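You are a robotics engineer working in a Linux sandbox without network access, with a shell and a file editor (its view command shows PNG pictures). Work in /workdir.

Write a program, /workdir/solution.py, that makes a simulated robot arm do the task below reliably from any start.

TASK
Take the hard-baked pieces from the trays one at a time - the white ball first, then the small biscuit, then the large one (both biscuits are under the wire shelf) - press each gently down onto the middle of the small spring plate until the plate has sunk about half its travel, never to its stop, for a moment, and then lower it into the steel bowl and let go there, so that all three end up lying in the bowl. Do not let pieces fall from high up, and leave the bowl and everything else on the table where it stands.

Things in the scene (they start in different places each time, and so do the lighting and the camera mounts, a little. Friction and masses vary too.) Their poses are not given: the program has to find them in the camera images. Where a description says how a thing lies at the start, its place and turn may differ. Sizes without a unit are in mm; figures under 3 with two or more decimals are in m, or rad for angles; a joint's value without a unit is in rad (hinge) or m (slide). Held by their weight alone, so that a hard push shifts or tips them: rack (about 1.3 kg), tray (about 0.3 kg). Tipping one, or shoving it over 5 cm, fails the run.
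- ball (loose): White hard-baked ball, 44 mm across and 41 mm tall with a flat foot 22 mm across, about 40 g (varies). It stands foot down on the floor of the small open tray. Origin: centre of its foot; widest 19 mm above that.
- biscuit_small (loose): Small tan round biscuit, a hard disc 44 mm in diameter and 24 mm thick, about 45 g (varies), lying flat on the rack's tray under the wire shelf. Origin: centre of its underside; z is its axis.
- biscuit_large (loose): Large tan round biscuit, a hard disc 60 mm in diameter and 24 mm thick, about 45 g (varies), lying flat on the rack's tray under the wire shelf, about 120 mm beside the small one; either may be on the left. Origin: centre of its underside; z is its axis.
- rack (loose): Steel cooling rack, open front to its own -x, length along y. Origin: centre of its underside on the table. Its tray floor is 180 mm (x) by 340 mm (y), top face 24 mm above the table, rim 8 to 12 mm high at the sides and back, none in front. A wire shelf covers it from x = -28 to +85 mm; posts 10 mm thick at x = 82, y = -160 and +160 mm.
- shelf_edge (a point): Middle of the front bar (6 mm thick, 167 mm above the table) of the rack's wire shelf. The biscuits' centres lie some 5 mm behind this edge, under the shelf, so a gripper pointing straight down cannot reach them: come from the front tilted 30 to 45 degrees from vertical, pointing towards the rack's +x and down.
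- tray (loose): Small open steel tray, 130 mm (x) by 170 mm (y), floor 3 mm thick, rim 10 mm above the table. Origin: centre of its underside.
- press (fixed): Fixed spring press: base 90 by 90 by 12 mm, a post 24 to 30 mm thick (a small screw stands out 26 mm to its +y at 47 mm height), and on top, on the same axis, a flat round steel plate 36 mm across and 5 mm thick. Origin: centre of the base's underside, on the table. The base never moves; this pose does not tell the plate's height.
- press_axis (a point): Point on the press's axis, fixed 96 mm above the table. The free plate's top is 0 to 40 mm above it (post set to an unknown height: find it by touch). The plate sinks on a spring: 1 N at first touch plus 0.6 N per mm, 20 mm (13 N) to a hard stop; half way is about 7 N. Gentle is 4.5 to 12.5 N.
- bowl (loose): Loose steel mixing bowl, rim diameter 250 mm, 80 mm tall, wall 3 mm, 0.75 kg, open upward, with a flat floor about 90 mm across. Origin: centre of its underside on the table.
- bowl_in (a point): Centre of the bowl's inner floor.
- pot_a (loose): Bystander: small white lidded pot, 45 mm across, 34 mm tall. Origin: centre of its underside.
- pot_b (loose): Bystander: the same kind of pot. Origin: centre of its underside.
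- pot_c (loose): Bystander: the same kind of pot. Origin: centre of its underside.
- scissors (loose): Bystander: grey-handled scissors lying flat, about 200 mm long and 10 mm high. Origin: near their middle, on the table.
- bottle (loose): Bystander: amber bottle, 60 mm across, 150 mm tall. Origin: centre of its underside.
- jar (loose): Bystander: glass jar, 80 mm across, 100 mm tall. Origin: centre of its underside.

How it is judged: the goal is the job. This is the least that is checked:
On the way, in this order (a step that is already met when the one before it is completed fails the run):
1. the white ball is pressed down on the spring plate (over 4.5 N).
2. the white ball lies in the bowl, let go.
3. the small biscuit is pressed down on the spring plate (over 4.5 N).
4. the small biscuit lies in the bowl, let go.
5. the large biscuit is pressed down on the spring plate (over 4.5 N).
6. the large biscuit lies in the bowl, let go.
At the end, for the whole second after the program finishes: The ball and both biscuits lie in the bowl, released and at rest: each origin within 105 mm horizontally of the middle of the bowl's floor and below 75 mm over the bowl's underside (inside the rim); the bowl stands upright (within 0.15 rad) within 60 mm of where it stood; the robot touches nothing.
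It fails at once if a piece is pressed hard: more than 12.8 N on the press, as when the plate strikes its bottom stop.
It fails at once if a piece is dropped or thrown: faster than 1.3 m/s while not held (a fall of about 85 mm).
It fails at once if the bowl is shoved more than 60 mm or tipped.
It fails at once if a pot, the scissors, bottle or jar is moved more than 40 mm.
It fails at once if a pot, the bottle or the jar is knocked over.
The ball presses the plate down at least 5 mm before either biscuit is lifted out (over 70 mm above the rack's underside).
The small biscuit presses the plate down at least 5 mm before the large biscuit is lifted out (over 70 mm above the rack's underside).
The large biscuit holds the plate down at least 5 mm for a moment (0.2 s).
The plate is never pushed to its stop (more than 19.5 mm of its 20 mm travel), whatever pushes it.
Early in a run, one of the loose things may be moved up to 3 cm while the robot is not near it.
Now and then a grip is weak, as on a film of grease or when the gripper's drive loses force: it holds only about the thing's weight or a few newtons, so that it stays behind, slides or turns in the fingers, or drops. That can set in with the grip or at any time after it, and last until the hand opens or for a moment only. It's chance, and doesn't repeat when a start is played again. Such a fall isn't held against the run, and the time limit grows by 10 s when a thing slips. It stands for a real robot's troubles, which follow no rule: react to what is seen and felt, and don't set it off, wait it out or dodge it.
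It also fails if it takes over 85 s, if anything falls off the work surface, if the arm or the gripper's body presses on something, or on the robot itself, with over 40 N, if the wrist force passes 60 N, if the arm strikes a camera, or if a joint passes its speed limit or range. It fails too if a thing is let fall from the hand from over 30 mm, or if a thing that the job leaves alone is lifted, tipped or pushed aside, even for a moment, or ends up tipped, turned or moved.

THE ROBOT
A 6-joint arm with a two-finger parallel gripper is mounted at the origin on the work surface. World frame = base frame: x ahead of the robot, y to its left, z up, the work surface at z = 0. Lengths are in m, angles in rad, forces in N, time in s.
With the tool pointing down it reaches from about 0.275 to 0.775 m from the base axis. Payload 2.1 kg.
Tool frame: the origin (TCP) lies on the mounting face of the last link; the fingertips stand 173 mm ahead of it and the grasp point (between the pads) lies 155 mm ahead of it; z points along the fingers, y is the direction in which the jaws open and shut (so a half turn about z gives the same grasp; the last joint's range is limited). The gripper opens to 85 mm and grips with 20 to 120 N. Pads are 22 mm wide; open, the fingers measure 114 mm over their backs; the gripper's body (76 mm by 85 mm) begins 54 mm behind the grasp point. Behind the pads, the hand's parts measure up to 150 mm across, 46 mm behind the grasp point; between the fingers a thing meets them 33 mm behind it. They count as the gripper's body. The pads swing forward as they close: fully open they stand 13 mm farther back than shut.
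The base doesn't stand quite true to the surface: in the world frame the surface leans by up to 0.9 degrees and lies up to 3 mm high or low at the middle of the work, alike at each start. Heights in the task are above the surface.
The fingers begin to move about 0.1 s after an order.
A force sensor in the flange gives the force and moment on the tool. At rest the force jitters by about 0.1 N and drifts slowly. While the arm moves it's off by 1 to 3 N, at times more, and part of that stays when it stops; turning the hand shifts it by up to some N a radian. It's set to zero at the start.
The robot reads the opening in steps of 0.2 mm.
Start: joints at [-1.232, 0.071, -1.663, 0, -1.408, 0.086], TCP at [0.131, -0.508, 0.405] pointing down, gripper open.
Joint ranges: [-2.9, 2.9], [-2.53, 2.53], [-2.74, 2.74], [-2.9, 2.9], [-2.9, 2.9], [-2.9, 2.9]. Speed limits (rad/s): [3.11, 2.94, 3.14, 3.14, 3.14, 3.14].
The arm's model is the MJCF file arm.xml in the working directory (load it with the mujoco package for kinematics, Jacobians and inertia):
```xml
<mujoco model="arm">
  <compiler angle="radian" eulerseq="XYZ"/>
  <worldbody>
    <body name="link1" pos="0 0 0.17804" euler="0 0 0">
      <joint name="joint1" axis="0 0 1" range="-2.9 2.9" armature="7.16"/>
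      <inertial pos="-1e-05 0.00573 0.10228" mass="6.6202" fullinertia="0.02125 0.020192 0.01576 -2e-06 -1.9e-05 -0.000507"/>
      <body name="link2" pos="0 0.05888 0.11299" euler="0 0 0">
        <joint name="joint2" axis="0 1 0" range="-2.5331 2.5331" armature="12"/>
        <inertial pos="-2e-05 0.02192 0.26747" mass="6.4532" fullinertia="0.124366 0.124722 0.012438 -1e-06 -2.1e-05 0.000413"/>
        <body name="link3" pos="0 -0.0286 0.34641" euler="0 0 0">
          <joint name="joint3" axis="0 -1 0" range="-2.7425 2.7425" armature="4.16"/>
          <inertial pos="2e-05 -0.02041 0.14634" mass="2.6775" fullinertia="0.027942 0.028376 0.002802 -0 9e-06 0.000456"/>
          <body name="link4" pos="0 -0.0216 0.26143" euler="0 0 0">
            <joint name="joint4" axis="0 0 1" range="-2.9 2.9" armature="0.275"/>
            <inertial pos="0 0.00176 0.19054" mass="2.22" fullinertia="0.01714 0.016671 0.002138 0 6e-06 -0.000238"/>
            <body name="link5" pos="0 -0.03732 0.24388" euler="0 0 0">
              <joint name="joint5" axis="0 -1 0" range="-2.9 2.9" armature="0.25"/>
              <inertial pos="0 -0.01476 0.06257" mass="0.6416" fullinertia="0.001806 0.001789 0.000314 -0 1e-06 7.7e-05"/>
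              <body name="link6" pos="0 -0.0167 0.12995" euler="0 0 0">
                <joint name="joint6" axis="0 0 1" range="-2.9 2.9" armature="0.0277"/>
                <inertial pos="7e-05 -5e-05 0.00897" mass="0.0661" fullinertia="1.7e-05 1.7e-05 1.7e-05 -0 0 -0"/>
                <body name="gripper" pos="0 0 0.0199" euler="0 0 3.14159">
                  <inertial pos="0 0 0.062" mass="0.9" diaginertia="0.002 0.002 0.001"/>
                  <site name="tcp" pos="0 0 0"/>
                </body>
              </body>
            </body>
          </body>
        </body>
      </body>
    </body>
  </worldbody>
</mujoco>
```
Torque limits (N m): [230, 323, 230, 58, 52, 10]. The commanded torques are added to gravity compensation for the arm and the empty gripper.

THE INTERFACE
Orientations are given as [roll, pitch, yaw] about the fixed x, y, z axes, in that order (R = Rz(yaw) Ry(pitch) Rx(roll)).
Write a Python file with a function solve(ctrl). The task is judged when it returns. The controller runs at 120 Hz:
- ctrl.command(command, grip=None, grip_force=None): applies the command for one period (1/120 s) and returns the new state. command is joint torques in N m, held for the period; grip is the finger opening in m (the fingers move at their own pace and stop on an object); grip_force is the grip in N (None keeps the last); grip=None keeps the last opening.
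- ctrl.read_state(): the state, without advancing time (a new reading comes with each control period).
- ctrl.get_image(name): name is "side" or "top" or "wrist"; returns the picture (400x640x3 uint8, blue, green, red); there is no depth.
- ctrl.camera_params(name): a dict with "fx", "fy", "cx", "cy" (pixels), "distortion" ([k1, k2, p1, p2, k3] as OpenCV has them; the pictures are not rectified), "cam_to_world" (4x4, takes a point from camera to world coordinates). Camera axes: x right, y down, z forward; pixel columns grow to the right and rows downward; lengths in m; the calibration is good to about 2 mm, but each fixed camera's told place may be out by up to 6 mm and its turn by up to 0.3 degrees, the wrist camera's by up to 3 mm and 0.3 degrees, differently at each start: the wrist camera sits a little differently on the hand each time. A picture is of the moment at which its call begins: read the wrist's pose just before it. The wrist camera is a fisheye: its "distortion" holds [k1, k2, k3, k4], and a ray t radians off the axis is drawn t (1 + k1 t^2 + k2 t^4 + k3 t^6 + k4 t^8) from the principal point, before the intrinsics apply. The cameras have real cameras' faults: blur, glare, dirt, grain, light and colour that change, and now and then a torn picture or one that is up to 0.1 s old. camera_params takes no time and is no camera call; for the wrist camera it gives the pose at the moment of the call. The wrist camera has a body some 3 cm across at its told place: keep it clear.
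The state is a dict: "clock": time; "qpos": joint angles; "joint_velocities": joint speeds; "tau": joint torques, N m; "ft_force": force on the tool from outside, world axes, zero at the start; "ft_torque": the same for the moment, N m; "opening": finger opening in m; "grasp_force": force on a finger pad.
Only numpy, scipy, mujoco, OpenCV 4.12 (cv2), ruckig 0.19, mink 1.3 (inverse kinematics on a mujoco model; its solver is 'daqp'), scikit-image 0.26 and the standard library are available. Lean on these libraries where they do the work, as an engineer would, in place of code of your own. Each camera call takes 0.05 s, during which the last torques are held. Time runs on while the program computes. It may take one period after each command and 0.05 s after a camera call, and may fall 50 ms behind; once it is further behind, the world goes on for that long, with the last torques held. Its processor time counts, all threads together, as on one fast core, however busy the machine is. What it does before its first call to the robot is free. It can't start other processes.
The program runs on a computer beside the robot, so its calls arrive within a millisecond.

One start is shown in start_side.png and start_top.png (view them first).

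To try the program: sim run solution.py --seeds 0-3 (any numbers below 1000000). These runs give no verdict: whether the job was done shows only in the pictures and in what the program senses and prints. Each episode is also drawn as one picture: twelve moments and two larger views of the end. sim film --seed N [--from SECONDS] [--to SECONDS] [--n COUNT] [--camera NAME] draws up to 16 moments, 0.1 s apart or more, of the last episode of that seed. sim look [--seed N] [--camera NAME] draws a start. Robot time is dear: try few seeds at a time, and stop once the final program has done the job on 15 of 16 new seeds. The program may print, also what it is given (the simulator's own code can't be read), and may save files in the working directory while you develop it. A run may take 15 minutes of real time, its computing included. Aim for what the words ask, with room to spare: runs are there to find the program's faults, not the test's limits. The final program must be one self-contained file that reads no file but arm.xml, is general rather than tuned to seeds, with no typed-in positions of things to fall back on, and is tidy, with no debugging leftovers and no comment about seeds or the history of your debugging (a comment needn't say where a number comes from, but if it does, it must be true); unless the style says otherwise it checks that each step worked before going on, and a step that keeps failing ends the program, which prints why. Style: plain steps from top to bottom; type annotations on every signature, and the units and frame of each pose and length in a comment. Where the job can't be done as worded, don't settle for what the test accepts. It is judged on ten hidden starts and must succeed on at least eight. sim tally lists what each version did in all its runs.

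View /workdir/start_side.png

View /workdir/start_top.png

```bash
cd /workdir; ls -la; sim --help; sim run --help; sim look --help; sim film --help; nproc; python -V
```

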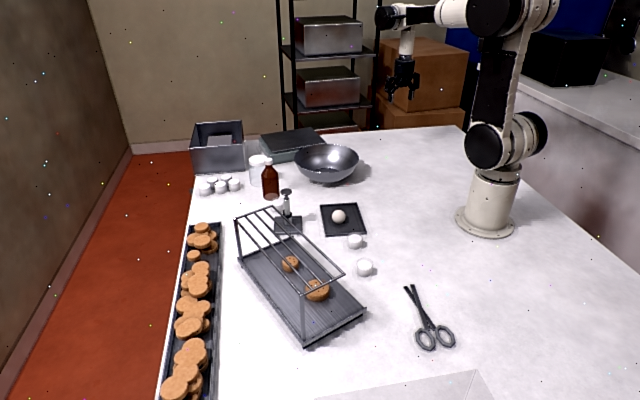

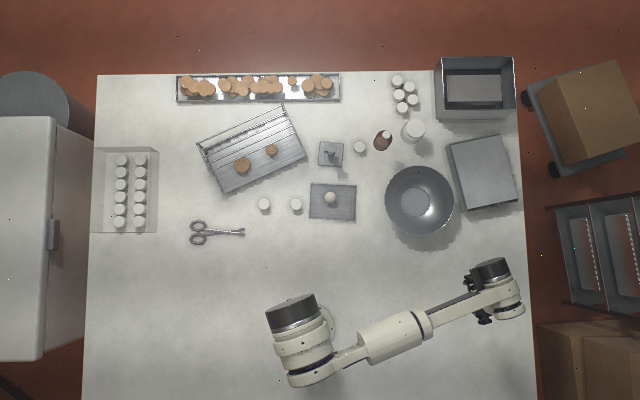

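```text
total 652
drwxr-xr-x  3 agent agent   4096 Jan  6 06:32 .
drwxr-xr-x 23 root  root    4096 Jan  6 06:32 ..
-rw-r--r--  1 agent agent   2069 Jan  1  1970 arm.xml
drwxr-xr-x  2 agent agent   4096 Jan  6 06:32 pics
-rw-r--r--  1 agent agent 314553 Jan  1  1970 start_side.png
-rw-r--r--  1 agent agent 334832 Jan  1  1970 start_top.png
usage: sim [-h] {run,look,film,tally} ...

positional arguments:
  {run,look,film,tally}

options:
  -h, --help            show this help message and exit
usage: sim run [-h] [--seeds SEEDS] [--film] program

positional arguments:
  program

options:
  -h, --help     show this help message and exit
  --seeds SEEDS
  --film
usage: sim look [-h] [--seed SEED] [--camera CAMERA]

options:
  -h, --help       show this help message and exit
  --seed SEED
  --camera CAMERA
usage: sim film [-h] [--seed SEED] [--from START] [--to STOP] [--n N]
                [--camera CAMERA]

options:
  -h, --help       show this help message and exit
  --seed SEED
  --from START
  --to STOP
  --n N
  --camera CAMERA
4
Python 3.13.15
```

```bash
cd /workdir; for s in 1 2 3; do sim look --seed $s; done; sim look --seed 1 --camera wrist; ls pics; sim tally
```

```text
picture: /workdir/pics/look_1.png
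picture: /workdir/pics/look_2.png
picture: /workdir/pics/look_3.png
picture: /workdir/pics/look_4.png
look_1.png
look_2.png
look_3.png
look_4.png
no runs yet
```

View /workdir/pics/look_1.png

View /workdir/pics/look_2.png

View /workdir/pics/look_4.png

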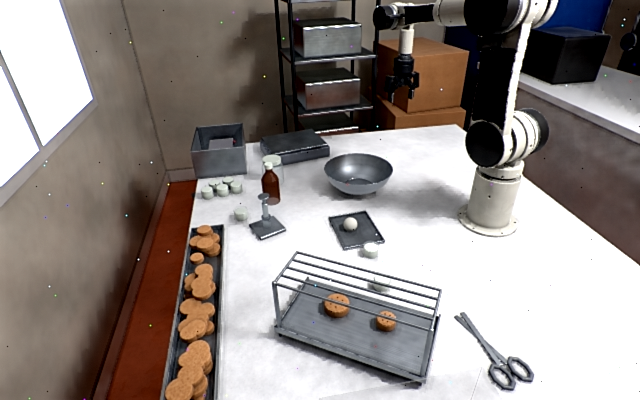

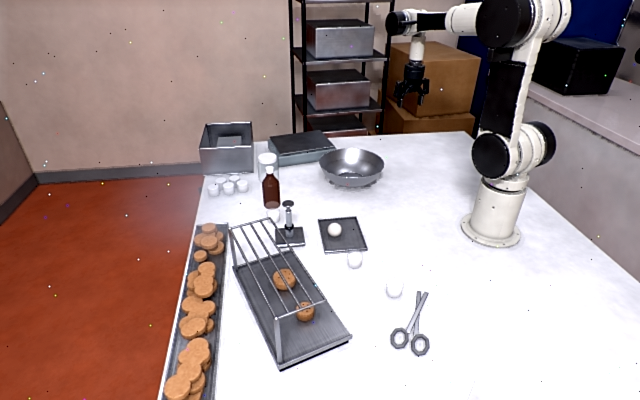

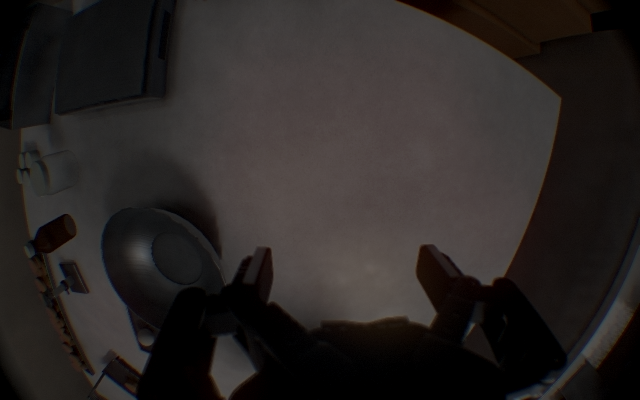

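```bash
cd /workdir; mkdir -p data dev; cat > dev/cap.py <<'E'
import numpy as np, pickle, time, os
def solve(ctrl):
    d={'state':ctrl.read_state()}
    for n in ['top','side','wrist']:
        d[n]=[ctrl.get_image(n) for _ in range(3 if n!='wrist' else 1)]
        d[n+'_p']=ctrl.camera_params(n)
    key=int(d['top_p']['cam_to_world'][0][3]*1e6)%100000
    pickle.dump(d,open(f'data/cap_{key}.pkl','wb'))
    print('key',key, os.getcwd())
    print(ctrl.read_state())
    for n in ['top','side','wrist']: print(n,d[n+'_p'])
E
time sim run dev/cap.py --seeds 0-1; ls data pics
```

```text
seed 0: ran (1.65 s)
  peaks (forces smoothed over 0.04 s; joint_speed as a share of its limit): {'wrist_N': 0.02, 'joint_speed': 0.0}
  printed:
    key 75474 /workdir
    {'clock': 0.35, 'qpos': array([-1.23250160e+00,  7.09436973e-02, -1.66373089e+00,  6.78646223e-05,
           -1.40770806e+00,  8.64885273e-02]), 'joint_velocities': array([-0.00023073,  0.00022749, -0.00081634, -0.00018485, -0.00043413,
            0.00025799]), 'tau': array([-8.67576913e-02, -2.39791748e+01,  2.14350558e+01, -7.78784149e-01,
            2.16349161e-02, -5.18682387e-03]), 'ft_force': array([0.15319205, 0.31355546, 0.0535938 ]), 'ft_torque': array([-5.36292514e-03,  6.81822330e-05,  4.86854514e-03]), 'grasp_force': 0.0, 'opening': 0.08547}
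    top {'fx': 489.59, 'fy': 489.59, 'cx': 316.41, 'cy': 177.19, 'distortion': array([0., 0., 0., 0., 0.]), 'cam_to_world': array([[-0.00731585, -0.98767846,  0.15632572,  0.27547464],
           [-0.99996207,  0.00796457,  0.0035238 , -0.06219705],
           [-0.00472545, -0.15629401, -0.98769927,  1.77500127],
           [ 0.        ,  0.        ,  0.        ,  1.        ]])}
    side {'fx': 390.05, 'fy': 389.66, 'cx': 321.43, 'cy': 200.47, 'distortion': array([-5.334e-02,  6.130e-02,  9.000e-05,  2.300e-04, -2.032e-02]), 'cam_to_world': array([[-0.98755264,  0.06697854, -0.14231535,  0.70251158],
           [ 0.15610289,  0.52826092, -0.83460906,  0.89933705],
           [ 0.01927874, -0.84643622, -0.53214101,  0.72633657],
           [ 0.        ,  0.        ,  0.        ,  1.        ]])}
    wrist {'fx': 265.145, 'fy': 265.475, 'cx': 315.96, 'cy': 198.75, 'distortion': array([-1.84e-02, -1.22e-03, -1.33e-03,  4.00e-05]), 'cam_to_world': array([[-9.68457363e-01, -2.37890619e-01, -7.41511270e-02,
             1.67401425e-01],
           [-2.49179319e-01,  9.24518621e-01,  2.88400738e-01,
            -5.75660975e-01],
           [-5.37323391e-05,  2.97780746e-01, -9.54634288e-01,
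             3.74371286e-01],
           [ 0.00000000e+00,  0.00000000e+00,  0.00000000e+00,
             1.00000000e+00]])}
seed 1: ran (1.65 s)
  peaks (forces smoothed over 0.04 s; joint_speed as a share of its limit): {'wrist_N': 0.02, 'joint_speed': 0.0}
  printed:
    key 57982 /workdir
    {'clock': 0.35, 'qpos': array([-1.23250188e+00,  7.09439937e-02, -1.66374992e+00,  7.86501586e-05,
           -1.40771916e+00,  8.64959727e-02]), 'joint_velocities': array([-0.00012854, -0.00036703,  0.00019533, -0.000773  ,  0.0006452 ,
           -0.00048447]), 'tau': array([-7.86331589e-02, -2.39670408e+01,  2.13943144e+01, -7.86334102e-01,
            4.22842119e-02, -1.62805201e-02]), 'ft_force': array([-0.08293518,  0.19256558,  0.29811887]), 'ft_torque': array([ 0.0039085 , -0.00321082, -0.0046479 ]), 'grasp_force': 0.0, 'opening': 0.08547}
    top {'fx': 489.59, 'fy': 489.59, 'cx': 316.41, 'cy': 177.19, 'distortion': array([0., 0., 0., 0., 0.]), 'cam_to_world': array([[-0.01993651, -0.98660327,  0.1619152 ,  0.25798233],
           [-0.99974349,  0.02141287,  0.00737803, -0.05173651],
           [-0.01074626, -0.16172658, -0.98677709,  1.7961279 ],
           [ 0.        ,  0.        ,  0.        ,  1.        ]])}
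    side {'fx': 390.05, 'fy': 389.66, 'cx': 321.43, 'cy': 200.47, 'distortion': array([-5.334e-02,  6.130e-02,  9.000e-05,  2.300e-04, -2.032e-02]), 'cam_to_world': array([[-0.98297539,  0.11307856, -0.14481928,  0.70208768],
           [ 0.18291035,  0.52754144, -0.82960462,  0.91358918],
           [-0.01741233, -0.84196987, -0.5392435 ,  0.74083108],
           [ 0.        ,  0.        ,  0.        ,  1.        ]])}
    wrist {'fx': 265.145, 'fy': 265.475, 'cx': 315.96, 'cy': 198.75, 'distortion': array([-1.84e-02, -1.22e-03, -1.33e-03,  4.00e-05]), 'cam_to_world': array([[-9.68457363e-01, -2.37890619e-01, -7.41511270e-02,
             1.67398769e-01],
           [-2.49179319e-01,  9.24518621e-01,  2.88400738e-01,
            -5.75661231e-01],
           [-5.37323391e-05,  2.97780746e-01, -9.54634288e-01,
             3.74368544e-01],
           [ 0.00000000e+00,  0.00000000e+00,  0.00000000e+00,
             1.00000000e+00]])}
2 run
data:
cap_57982.pkl
cap_75474.pkl

pics:
look_1.png
look_2.png
look_3.png
look_4.png

real	0m14.790s
user	0m0.061s
sys	0m0.004s
```

```bash
cd /workdir; sed -i '/print(ctrl.read_state/d;/print(n,d/d' dev/cap.py; sim run dev/cap.py --seeds 2-15 | grep -E "seed|key" | paste - - ; cat > dev/rect.py <<'E'
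import numpy as np, cv2, pickle, glob, os
def load():
    fs=sorted(glob.glob('data/cap_*.pkl'),key=os.path.getmtime)
    return [pickle.load(open(f,'rb')) for f in fs]
def ortho(img,p,z=0,res=0.002,x=(0.15,0.9),y=(-0.55,0.65)):
    xs=np.arange(x[1],x[0],-res); ys=np.arange(y[1],y[0],-res)
    X,Y=np.meshgrid(xs,ys,indexing='ij')
    P=np.stack([X,Y,np.full_like(X,z)],-1).reshape(-1,3)
    T=p['cam_to_world']; c=(P-T[:3,3])@T[:3,:3]
    K=np.array([[p['fx'],0,p['cx']],[0,p['fy'],p['cy']],[0,0,1]])
    uv=cv2.projectPoints(c,np.zeros(3),np.zeros(3),K,p['distortion'])[0].reshape(*X.shape,2).astype(np.float32)
    return cv2.remap(img,uv[...,0],uv[...,1],cv2.INTER_CUBIC)
if __name__=='__main__':
    D=load()
    ims=[ortho(np.median(d['top'],0).astype(np.uint8),d['top_p']) for d in D]
    for k in range(2):
        s=ims[k*8:k*8+8]+[ims[0]*0]
        cv2.imwrite(f'pics/m{k}.png',np.vstack([np.hstack(s[i*3:i*3+3]) for i in range(3)]))
E
python dev/rect.py
```

View /workdir/pics/m0.png

View /workdir/pics/m1.png

```text
seed 2: ran (1.65 s)	    key 69415 /workdir
seed 3: ran (1.65 s)	    key 82445 /workdir
seed 4: ran (1.65 s)	    key 59040 /workdir
seed 5: ran (1.65 s)	    key 67929 /workdir
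seed 6: ran (1.65 s)	    key 95097 /workdir
seed 7: ran (1.65 s)	    key 54768 /workdir
seed 8: ran (1.65 s)	    key 89932 /workdir
seed 9: ran (1.65 s)	    key 68351 /workdir
seed 10: ran (1.65 s)	    key 94795 /workdir
seed 11: ran (1.65 s)	    key 64950 /workdir
seed 12: ran (1.65 s)	    key 77565 /workdir
seed 13: ran (1.82 s, 0.17 s of it while the program computed)	    key 92273 /workdir
seed 14: ran (1.65 s)	    key 89135 /workdir
seed 15: ran (1.65 s)	    key 65404 /workdir
```

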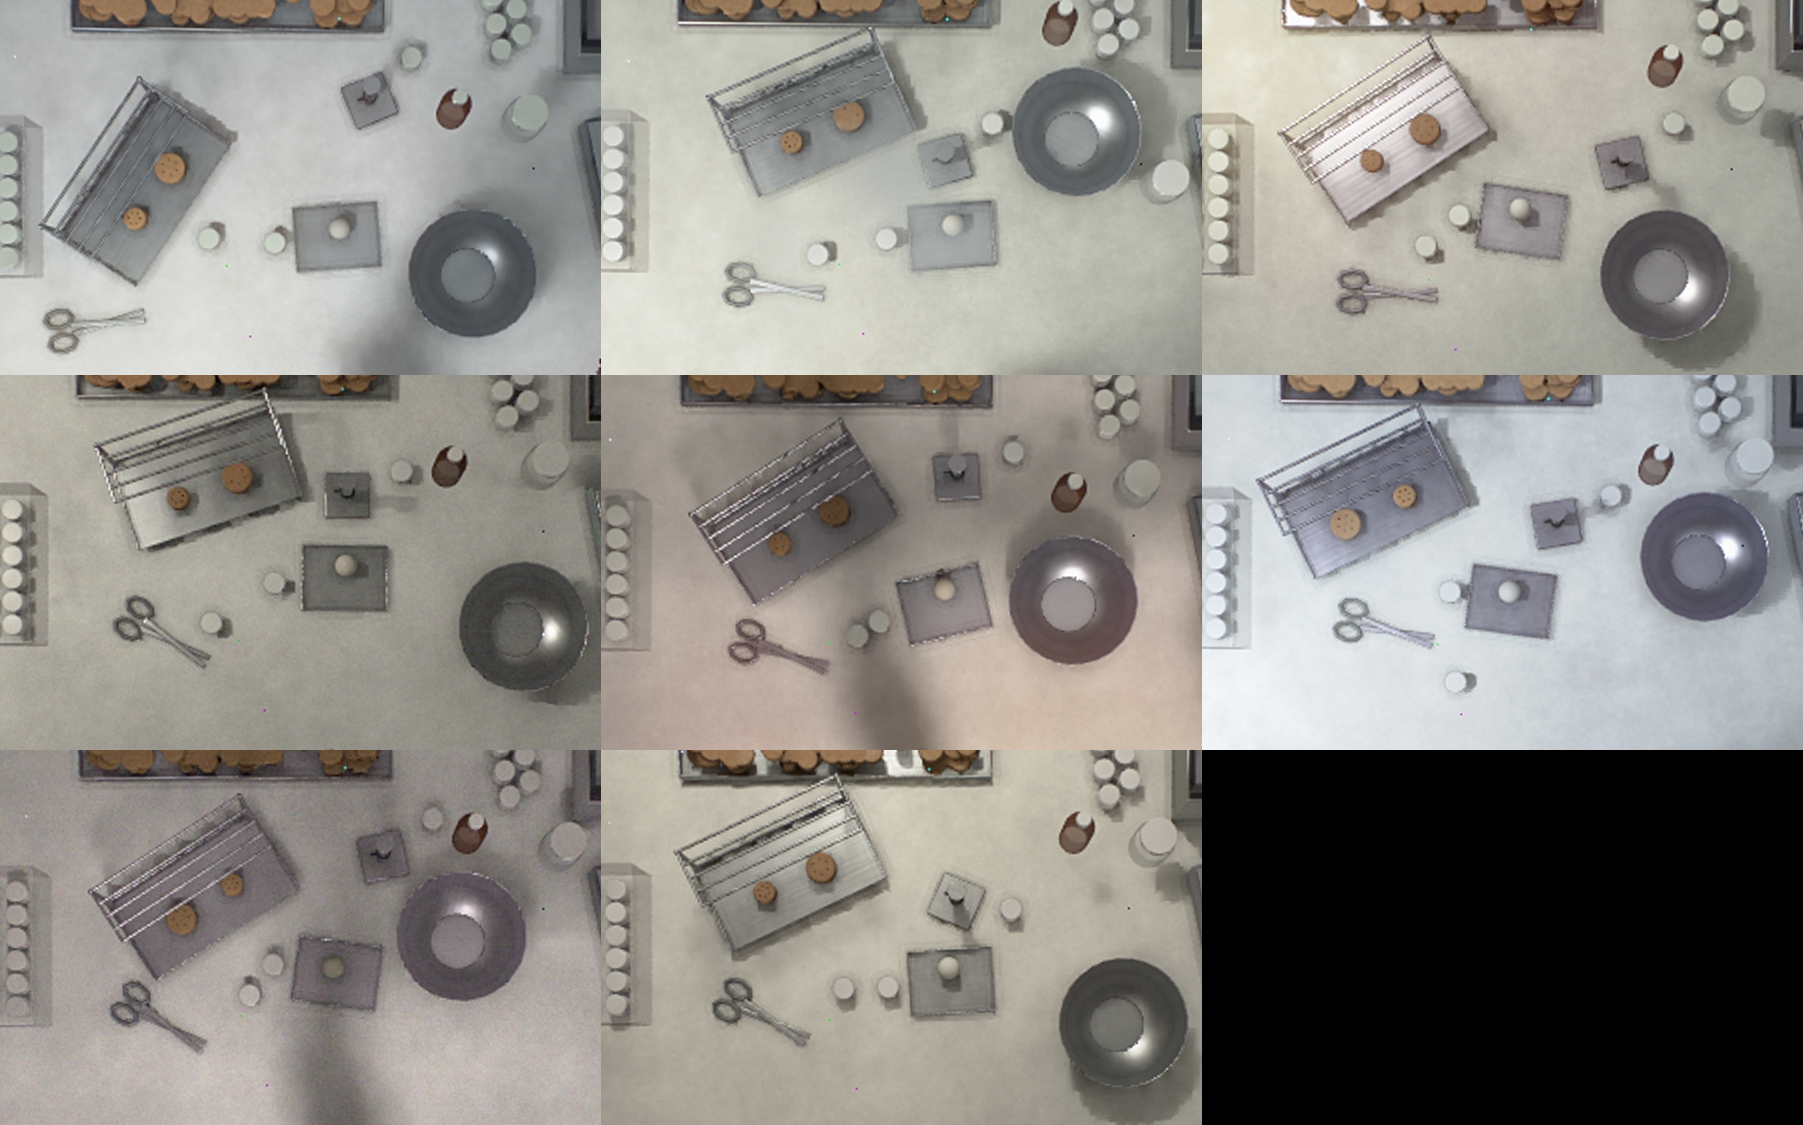

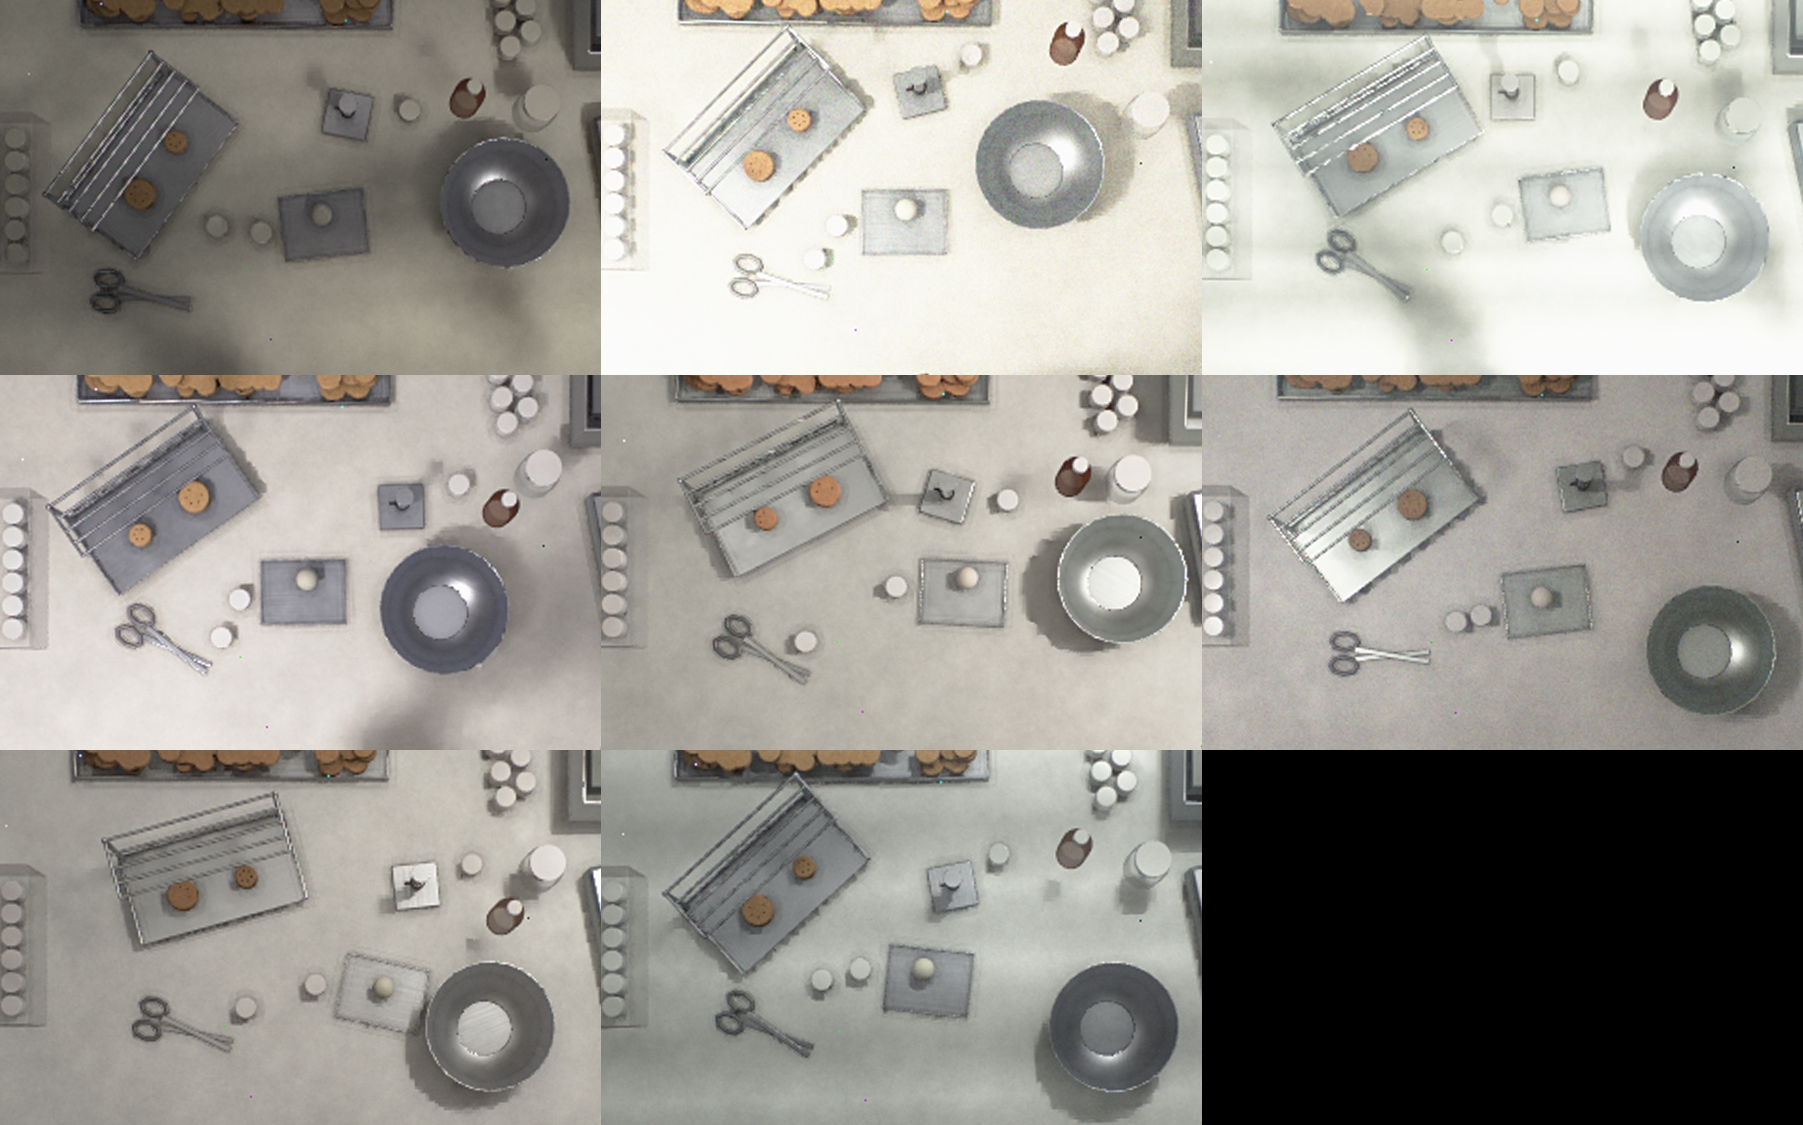

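```bash
cd /workdir; cat > dev/kin.py <<'E'
import numpy as np, mujoco, pickle, glob, time
from scipy.spatial.transform import Rotation as Ro
from scipy.optimize import least_squares
np.set_printoptions(precision=2,suppress=True,linewidth=150)
m=mujoco.MjModel.from_xml_path('arm.xml'); d=mujoco.MjData(m)
def fk(q):
    d.qpos[:]=q; mujoco.mj_kinematics(m,d); mujoco.mj_comPos(m,d)
    return d.site_xpos[0].copy(), d.site_xmat[0].reshape(3,3).copy()
c=pickle.load(open(glob.glob('data/cap*')[0],'rb'))
p,R=fk(c['state']['qpos']); T=c['wrist_p']['cam_to_world']
print(R); print('cam',1000*R.T@(T[:3,3]-p)); print(R.T@T[:3,:3])
s=np.sign((R.T@(T[:3,3]-p))[0])
def rot(az,tilt):
    z=np.array([np.cos(az)*np.sin(tilt),np.sin(az)*np.sin(tilt),-np.cos(tilt)])
    x=-s*np.array([np.cos(az)*np.cos(tilt),np.sin(az)*np.cos(tilt),np.sin(tilt)])
    return np.c_[x,np.cross(z,x),z]
def sols(P,Rt):
    out=[]
    for q4 in (-2.5,-1.5,-.5,.5,1.5,2.5):
      for q5 in (-.7,.7):
        def f(q):
            p,R=fk(q); return np.r_[p+R[:,2]*.155-P,.3*Ro.from_matrix(R.T@Rt).as_rotvec()]
        r=least_squares(f,[np.arctan2(P[1],P[0]),-0.2+.4,-2,q4,q5,np.sign(q4)*np.pi-q4])
        q=(r.x+np.pi)%(2*np.pi)-np.pi
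        if r.cost<1e-10 and not any(np.abs(q-o[0]).max()<.01 for o in out):
            fk(q);J=np.zeros((6,6));mujoco.mj_jacSite(m,d,J[:3],J[3:],0)
            out.append((q,np.linalg.norm(np.linalg.inv(J)[:,:3],2)))
    return out
for r,z,t in ((.52,.048,37),(.7,.048,37),(.62,.14,37),(.75,.14,37),(.45,.04,20),(.7,.04,20),(.43,.02,0)):
  print('r',r,z,t)
  for az in (-45,-30,-15,0,15,30,45):
    print('  ',az,*[f'{q} {k:.0f}' for q,k in sols(np.array([r,0,z]),rot(np.radians(az),np.radians(t)))])
E
python dev/kin.py
```

```text
[[ 0.25 -0.97 -0.  ]
 [-0.97 -0.25  0.  ]
 [-0.   -0.   -1.  ]]
cam [ 74.31 -18.65  29.86]
[[ 0.   -0.95 -0.3 ]
 [ 1.    0.   -0.  ]
 [ 0.   -0.3   0.95]]
r 0.52 0.048 37
   -45 [ 0.37  0.11 -2.3  -1.   -0.72 -1.21] 5 [ 0.21  0.11 -2.13  2.27  0.73  1.62] 5
   -30 [ 0.29  0.   -2.41 -1.1  -0.51 -1.39] 8 [ 0.13 -0.   -2.24  2.3   0.51  1.32] 7
   -15 [ 0.18 -0.08 -2.49 -1.12 -0.29 -1.68] 14 [-0.02 -0.08 -2.35  2.6   0.28  0.71] 12
   0 [ 0.12 -0.11 -2.48 -0.49 -0.15 -2.56] 21 [-0.15 -0.11 -2.5  -2.48  0.15 -0.78] 22
   15 [-0.23 -0.08 -2.49 -2.01  0.32 -1.51] 13 [-0.03 -0.08 -2.34  0.61 -0.31  2.31] 11
   30 [-0.34 -0.   -2.42 -2.05  0.54 -1.78] 7 [-0.18  0.   -2.24  0.85 -0.54  1.77] 7
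   45 [-0.42  0.11 -2.3  -2.16  0.74 -1.95] 5 [-0.26  0.11 -2.13  0.87 -0.75  1.49] 5
r 0.7 0.048 37
   -45 [ 0.27  0.53 -1.76 -0.91 -0.72 -1.43] 5 [ 0.14  0.53 -1.6   2.36  0.76  1.44] 4
   -30 [ 0.21  0.44 -1.88 -0.97 -0.51 -1.62] 5 [ 0.08  0.44 -1.72  2.42  0.54  1.15] 4
   -15 [ 0.14  0.39 -1.95 -0.89 -0.31 -1.95] 9 [-0.02  0.39 -1.82  2.68  0.33  0.63] 6
   0 [-0.12  0.37 -1.93 -2.8   0.21 -0.42] 10 [ 0.08  0.37 -1.92 -0.24 -0.22 -2.84] 10
   15 [-0.17  0.39 -1.95 -2.23  0.32 -1.24] 8 [-0.02  0.39 -1.81  0.5  -0.35  2.44] 6
   30 [-0.24  0.44 -1.88 -2.17  0.53 -1.55] 5 [-0.11  0.44 -1.72  0.74 -0.56  1.95] 4
   45 [-0.3   0.53 -1.76 -2.24  0.74 -1.74] 4 [-0.17  0.53 -1.6   0.78 -0.77  1.68] 4
r 0.62 0.14 37
   -45 [ 0.32  0.19 -1.97 -0.81 -0.84 -1.53] 4 [ 0.16  0.18 -1.83  2.43  0.85  1.35] 4
   -30 [ 0.26  0.09 -2.08 -0.79 -0.64 -1.79] 4 [ 0.08  0.08 -1.95  2.53  0.65  1.01] 5
   -15 [ 0.19  0.02 -2.14 -0.62 -0.46 -2.21] 6 [-0.03  0.01 -2.05  2.83  0.47  0.47] 6
   0 [-0.14 -0.01 -2.13 -2.92  0.39 -0.32] 7 [ 0.1  -0.01 -2.12 -0.16 -0.39 -2.91] 7
   15 [-0.22  0.01 -2.15 -2.49  0.48 -0.99] 6 [-0.01  0.02 -2.04  0.36 -0.48  2.6 ] 6
   30 [-0.3   0.08 -2.09 -2.34  0.66 -1.39] 4 [-0.12  0.09 -1.94  0.62 -0.67  2.09] 4
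   45 [-0.35  0.18 -1.98 -2.34  0.86 -1.64] 4 [-0.2   0.19 -1.83  0.71 -0.87  1.76] 4
r 0.75 0.14 37
   -45 [ 0.25  0.52 -1.55 -0.75 -0.87 -1.66] 5 [ 0.12  0.51 -1.42  2.49  0.89  1.25] 5
   -30 [ 0.21  0.42 -1.67 -0.71 -0.66 -1.92] 5 [ 0.06  0.42 -1.55  2.59  0.69  0.93] 4
   -15 [ 0.15  0.36 -1.74 -0.53 -0.5  -2.33] 5 [-0.02  0.36 -1.66  2.85  0.51  0.45] 4
   0 [-0.11  0.34 -1.73 -2.98  0.43 -0.23] 5 [ 0.08  0.34 -1.72 -0.11 -0.44 -2.98] 5
   15 [-0.18  0.36 -1.74 -2.59  0.51 -0.86] 5 [-0.01  0.36 -1.65  0.33 -0.53  2.64] 4
   30 [-0.24  0.42 -1.68 -2.42  0.68 -1.25] 5 [-0.09  0.42 -1.55  0.57 -0.7   2.17] 4
   45 [-0.28  0.51 -1.56 -2.39  0.88 -1.51] 5 [-0.15  0.52 -1.41  0.66 -0.91  1.87] 5
r 0.45 0.04 20
   -45 [ 0.3  -0.05 -2.33 -0.46 -0.75 -1.74] 5 [ 0.04 -0.06 -2.25  2.76  0.74  1.08] 5 [0.04 3.01 2.32 2.83 2.18 0.61] 5
   -30 [ 0.26 -0.11 -2.38 -0.4  -0.66 -2.07] 5 [-0.02 -0.12 -2.32  2.87  0.65  0.69] 6
   -15 [ 0.2  -0.16 -2.41 -0.28 -0.59 -2.47] 5 [-0.1  -0.17 -2.38  3.04  0.59  0.23] 6
   0 [-0.18 -0.18 -2.41 -3.03  0.57 -0.27] 6 [ 0.13 -0.17 -2.4  -0.08 -0.57 -2.95] 6
   15 [-0.25 -0.17 -2.42 -2.84  0.6  -0.74] 5 [ 0.05 -0.16 -2.37  0.13 -0.59  2.84] 6
   30 [-0.31  3.07  2.32 -2.84  2.13 -0.64] 5 [-0.3  -0.12 -2.39 -2.73  0.67 -1.13] 5 [-0.03 -0.11 -2.31  0.29 -0.66  2.39] 5
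   45 [-0.34 -0.06 -2.34 -2.68  0.76 -1.45] 5 [-0.09 -0.05 -2.24  0.39 -0.76  2.01] 5
r 0.7 0.04 20
   -45 [ 0.18  0.59 -1.55 -0.39 -0.84 -1.94] 5 [ 0.02  0.58 -1.48  2.81  0.86  1.  ] 5
   -30 [-0.01  0.54 -1.55  2.9   0.76  0.66] 4 [ 0.15  0.54 -1.61 -0.32 -0.74 -2.25] 5
   -15 [-0.06  0.51 -1.61  3.03  0.68  0.28] 4 [ 0.12  0.51 -1.64 -0.2  -0.68 -2.62] 4
   0 [-0.11  0.5  -1.64 -3.08  0.66 -0.15] 4 [ 0.08  0.5  -1.64 -0.04 -0.66 -3.04] 4
   15 [-0.15  0.51 -1.65 -2.92  0.68 -0.56] 4 [ 0.03  0.51 -1.6   0.12 -0.69  2.83] 4
   30 [-0.18  0.54 -1.62 -2.81  0.75 -0.92] 5 [-0.01  0.54 -1.55  0.26 -0.77  2.45] 4
   45 [-0.21  0.58 -1.56 -2.75  0.85 -1.23] 5 [-0.05  0.59 -1.47  0.34 -0.87  2.11] 5
r 0.43 0.02 0
   -45 [ 0.11  0.09 -2.15  0.   -0.91 -2.25] 4 [-0.15  0.08 -2.16  3.14  0.91  0.64] 4 [-0.15  0.08 -2.16 -3.14  0.91  0.64] 4
   -30 [ 0.11  0.09 -2.15 -0.   -0.91 -2.51] 4 [-0.15  0.08 -2.16 -3.14  0.91  0.38] 4 [-0.15  0.08 -2.16  3.14  0.91  0.38] 4
   -15 [-0.15  0.08 -2.16  3.14  0.91  0.12] 4 [ 0.11  0.09 -2.15 -0.   -0.91 -2.77] 4 [-0.15  0.08 -2.16 -3.14  0.91  0.12] 4
   0 [-0.15  0.08 -2.16  3.14  0.91 -0.15] 4 [-0.15  0.08 -2.16 -3.14  0.91 -0.15] 4 [ 0.11  0.09 -2.15 -0.   -0.91 -3.04] 4
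   15 [-0.15  0.08 -2.16  3.14  0.91 -0.41] 4 [ 0.11  0.09 -2.15  0.   -0.91  2.99] 4 [-0.15  0.08 -2.16 -3.14  0.91 -0.41] 4
   30 [-0.15  0.08 -2.16  3.14  0.91 -0.67] 4 [-0.15  0.08 -2.16 -3.14  0.91 -0.67] 4 [ 0.11  0.09 -2.15 -0.   -0.91  2.72] 4
   45 [-0.15  2.9   2.16 -3.14  2.39 -0.93] 4 [-0.15  0.08 -2.16 -3.14  0.91 -0.93] 4 [ 0.11  0.09 -2.15 -0.   -0.91  2.46] 4 [-0.15  0.08 -2.16  3.14  0.91 -0.93] 4
```

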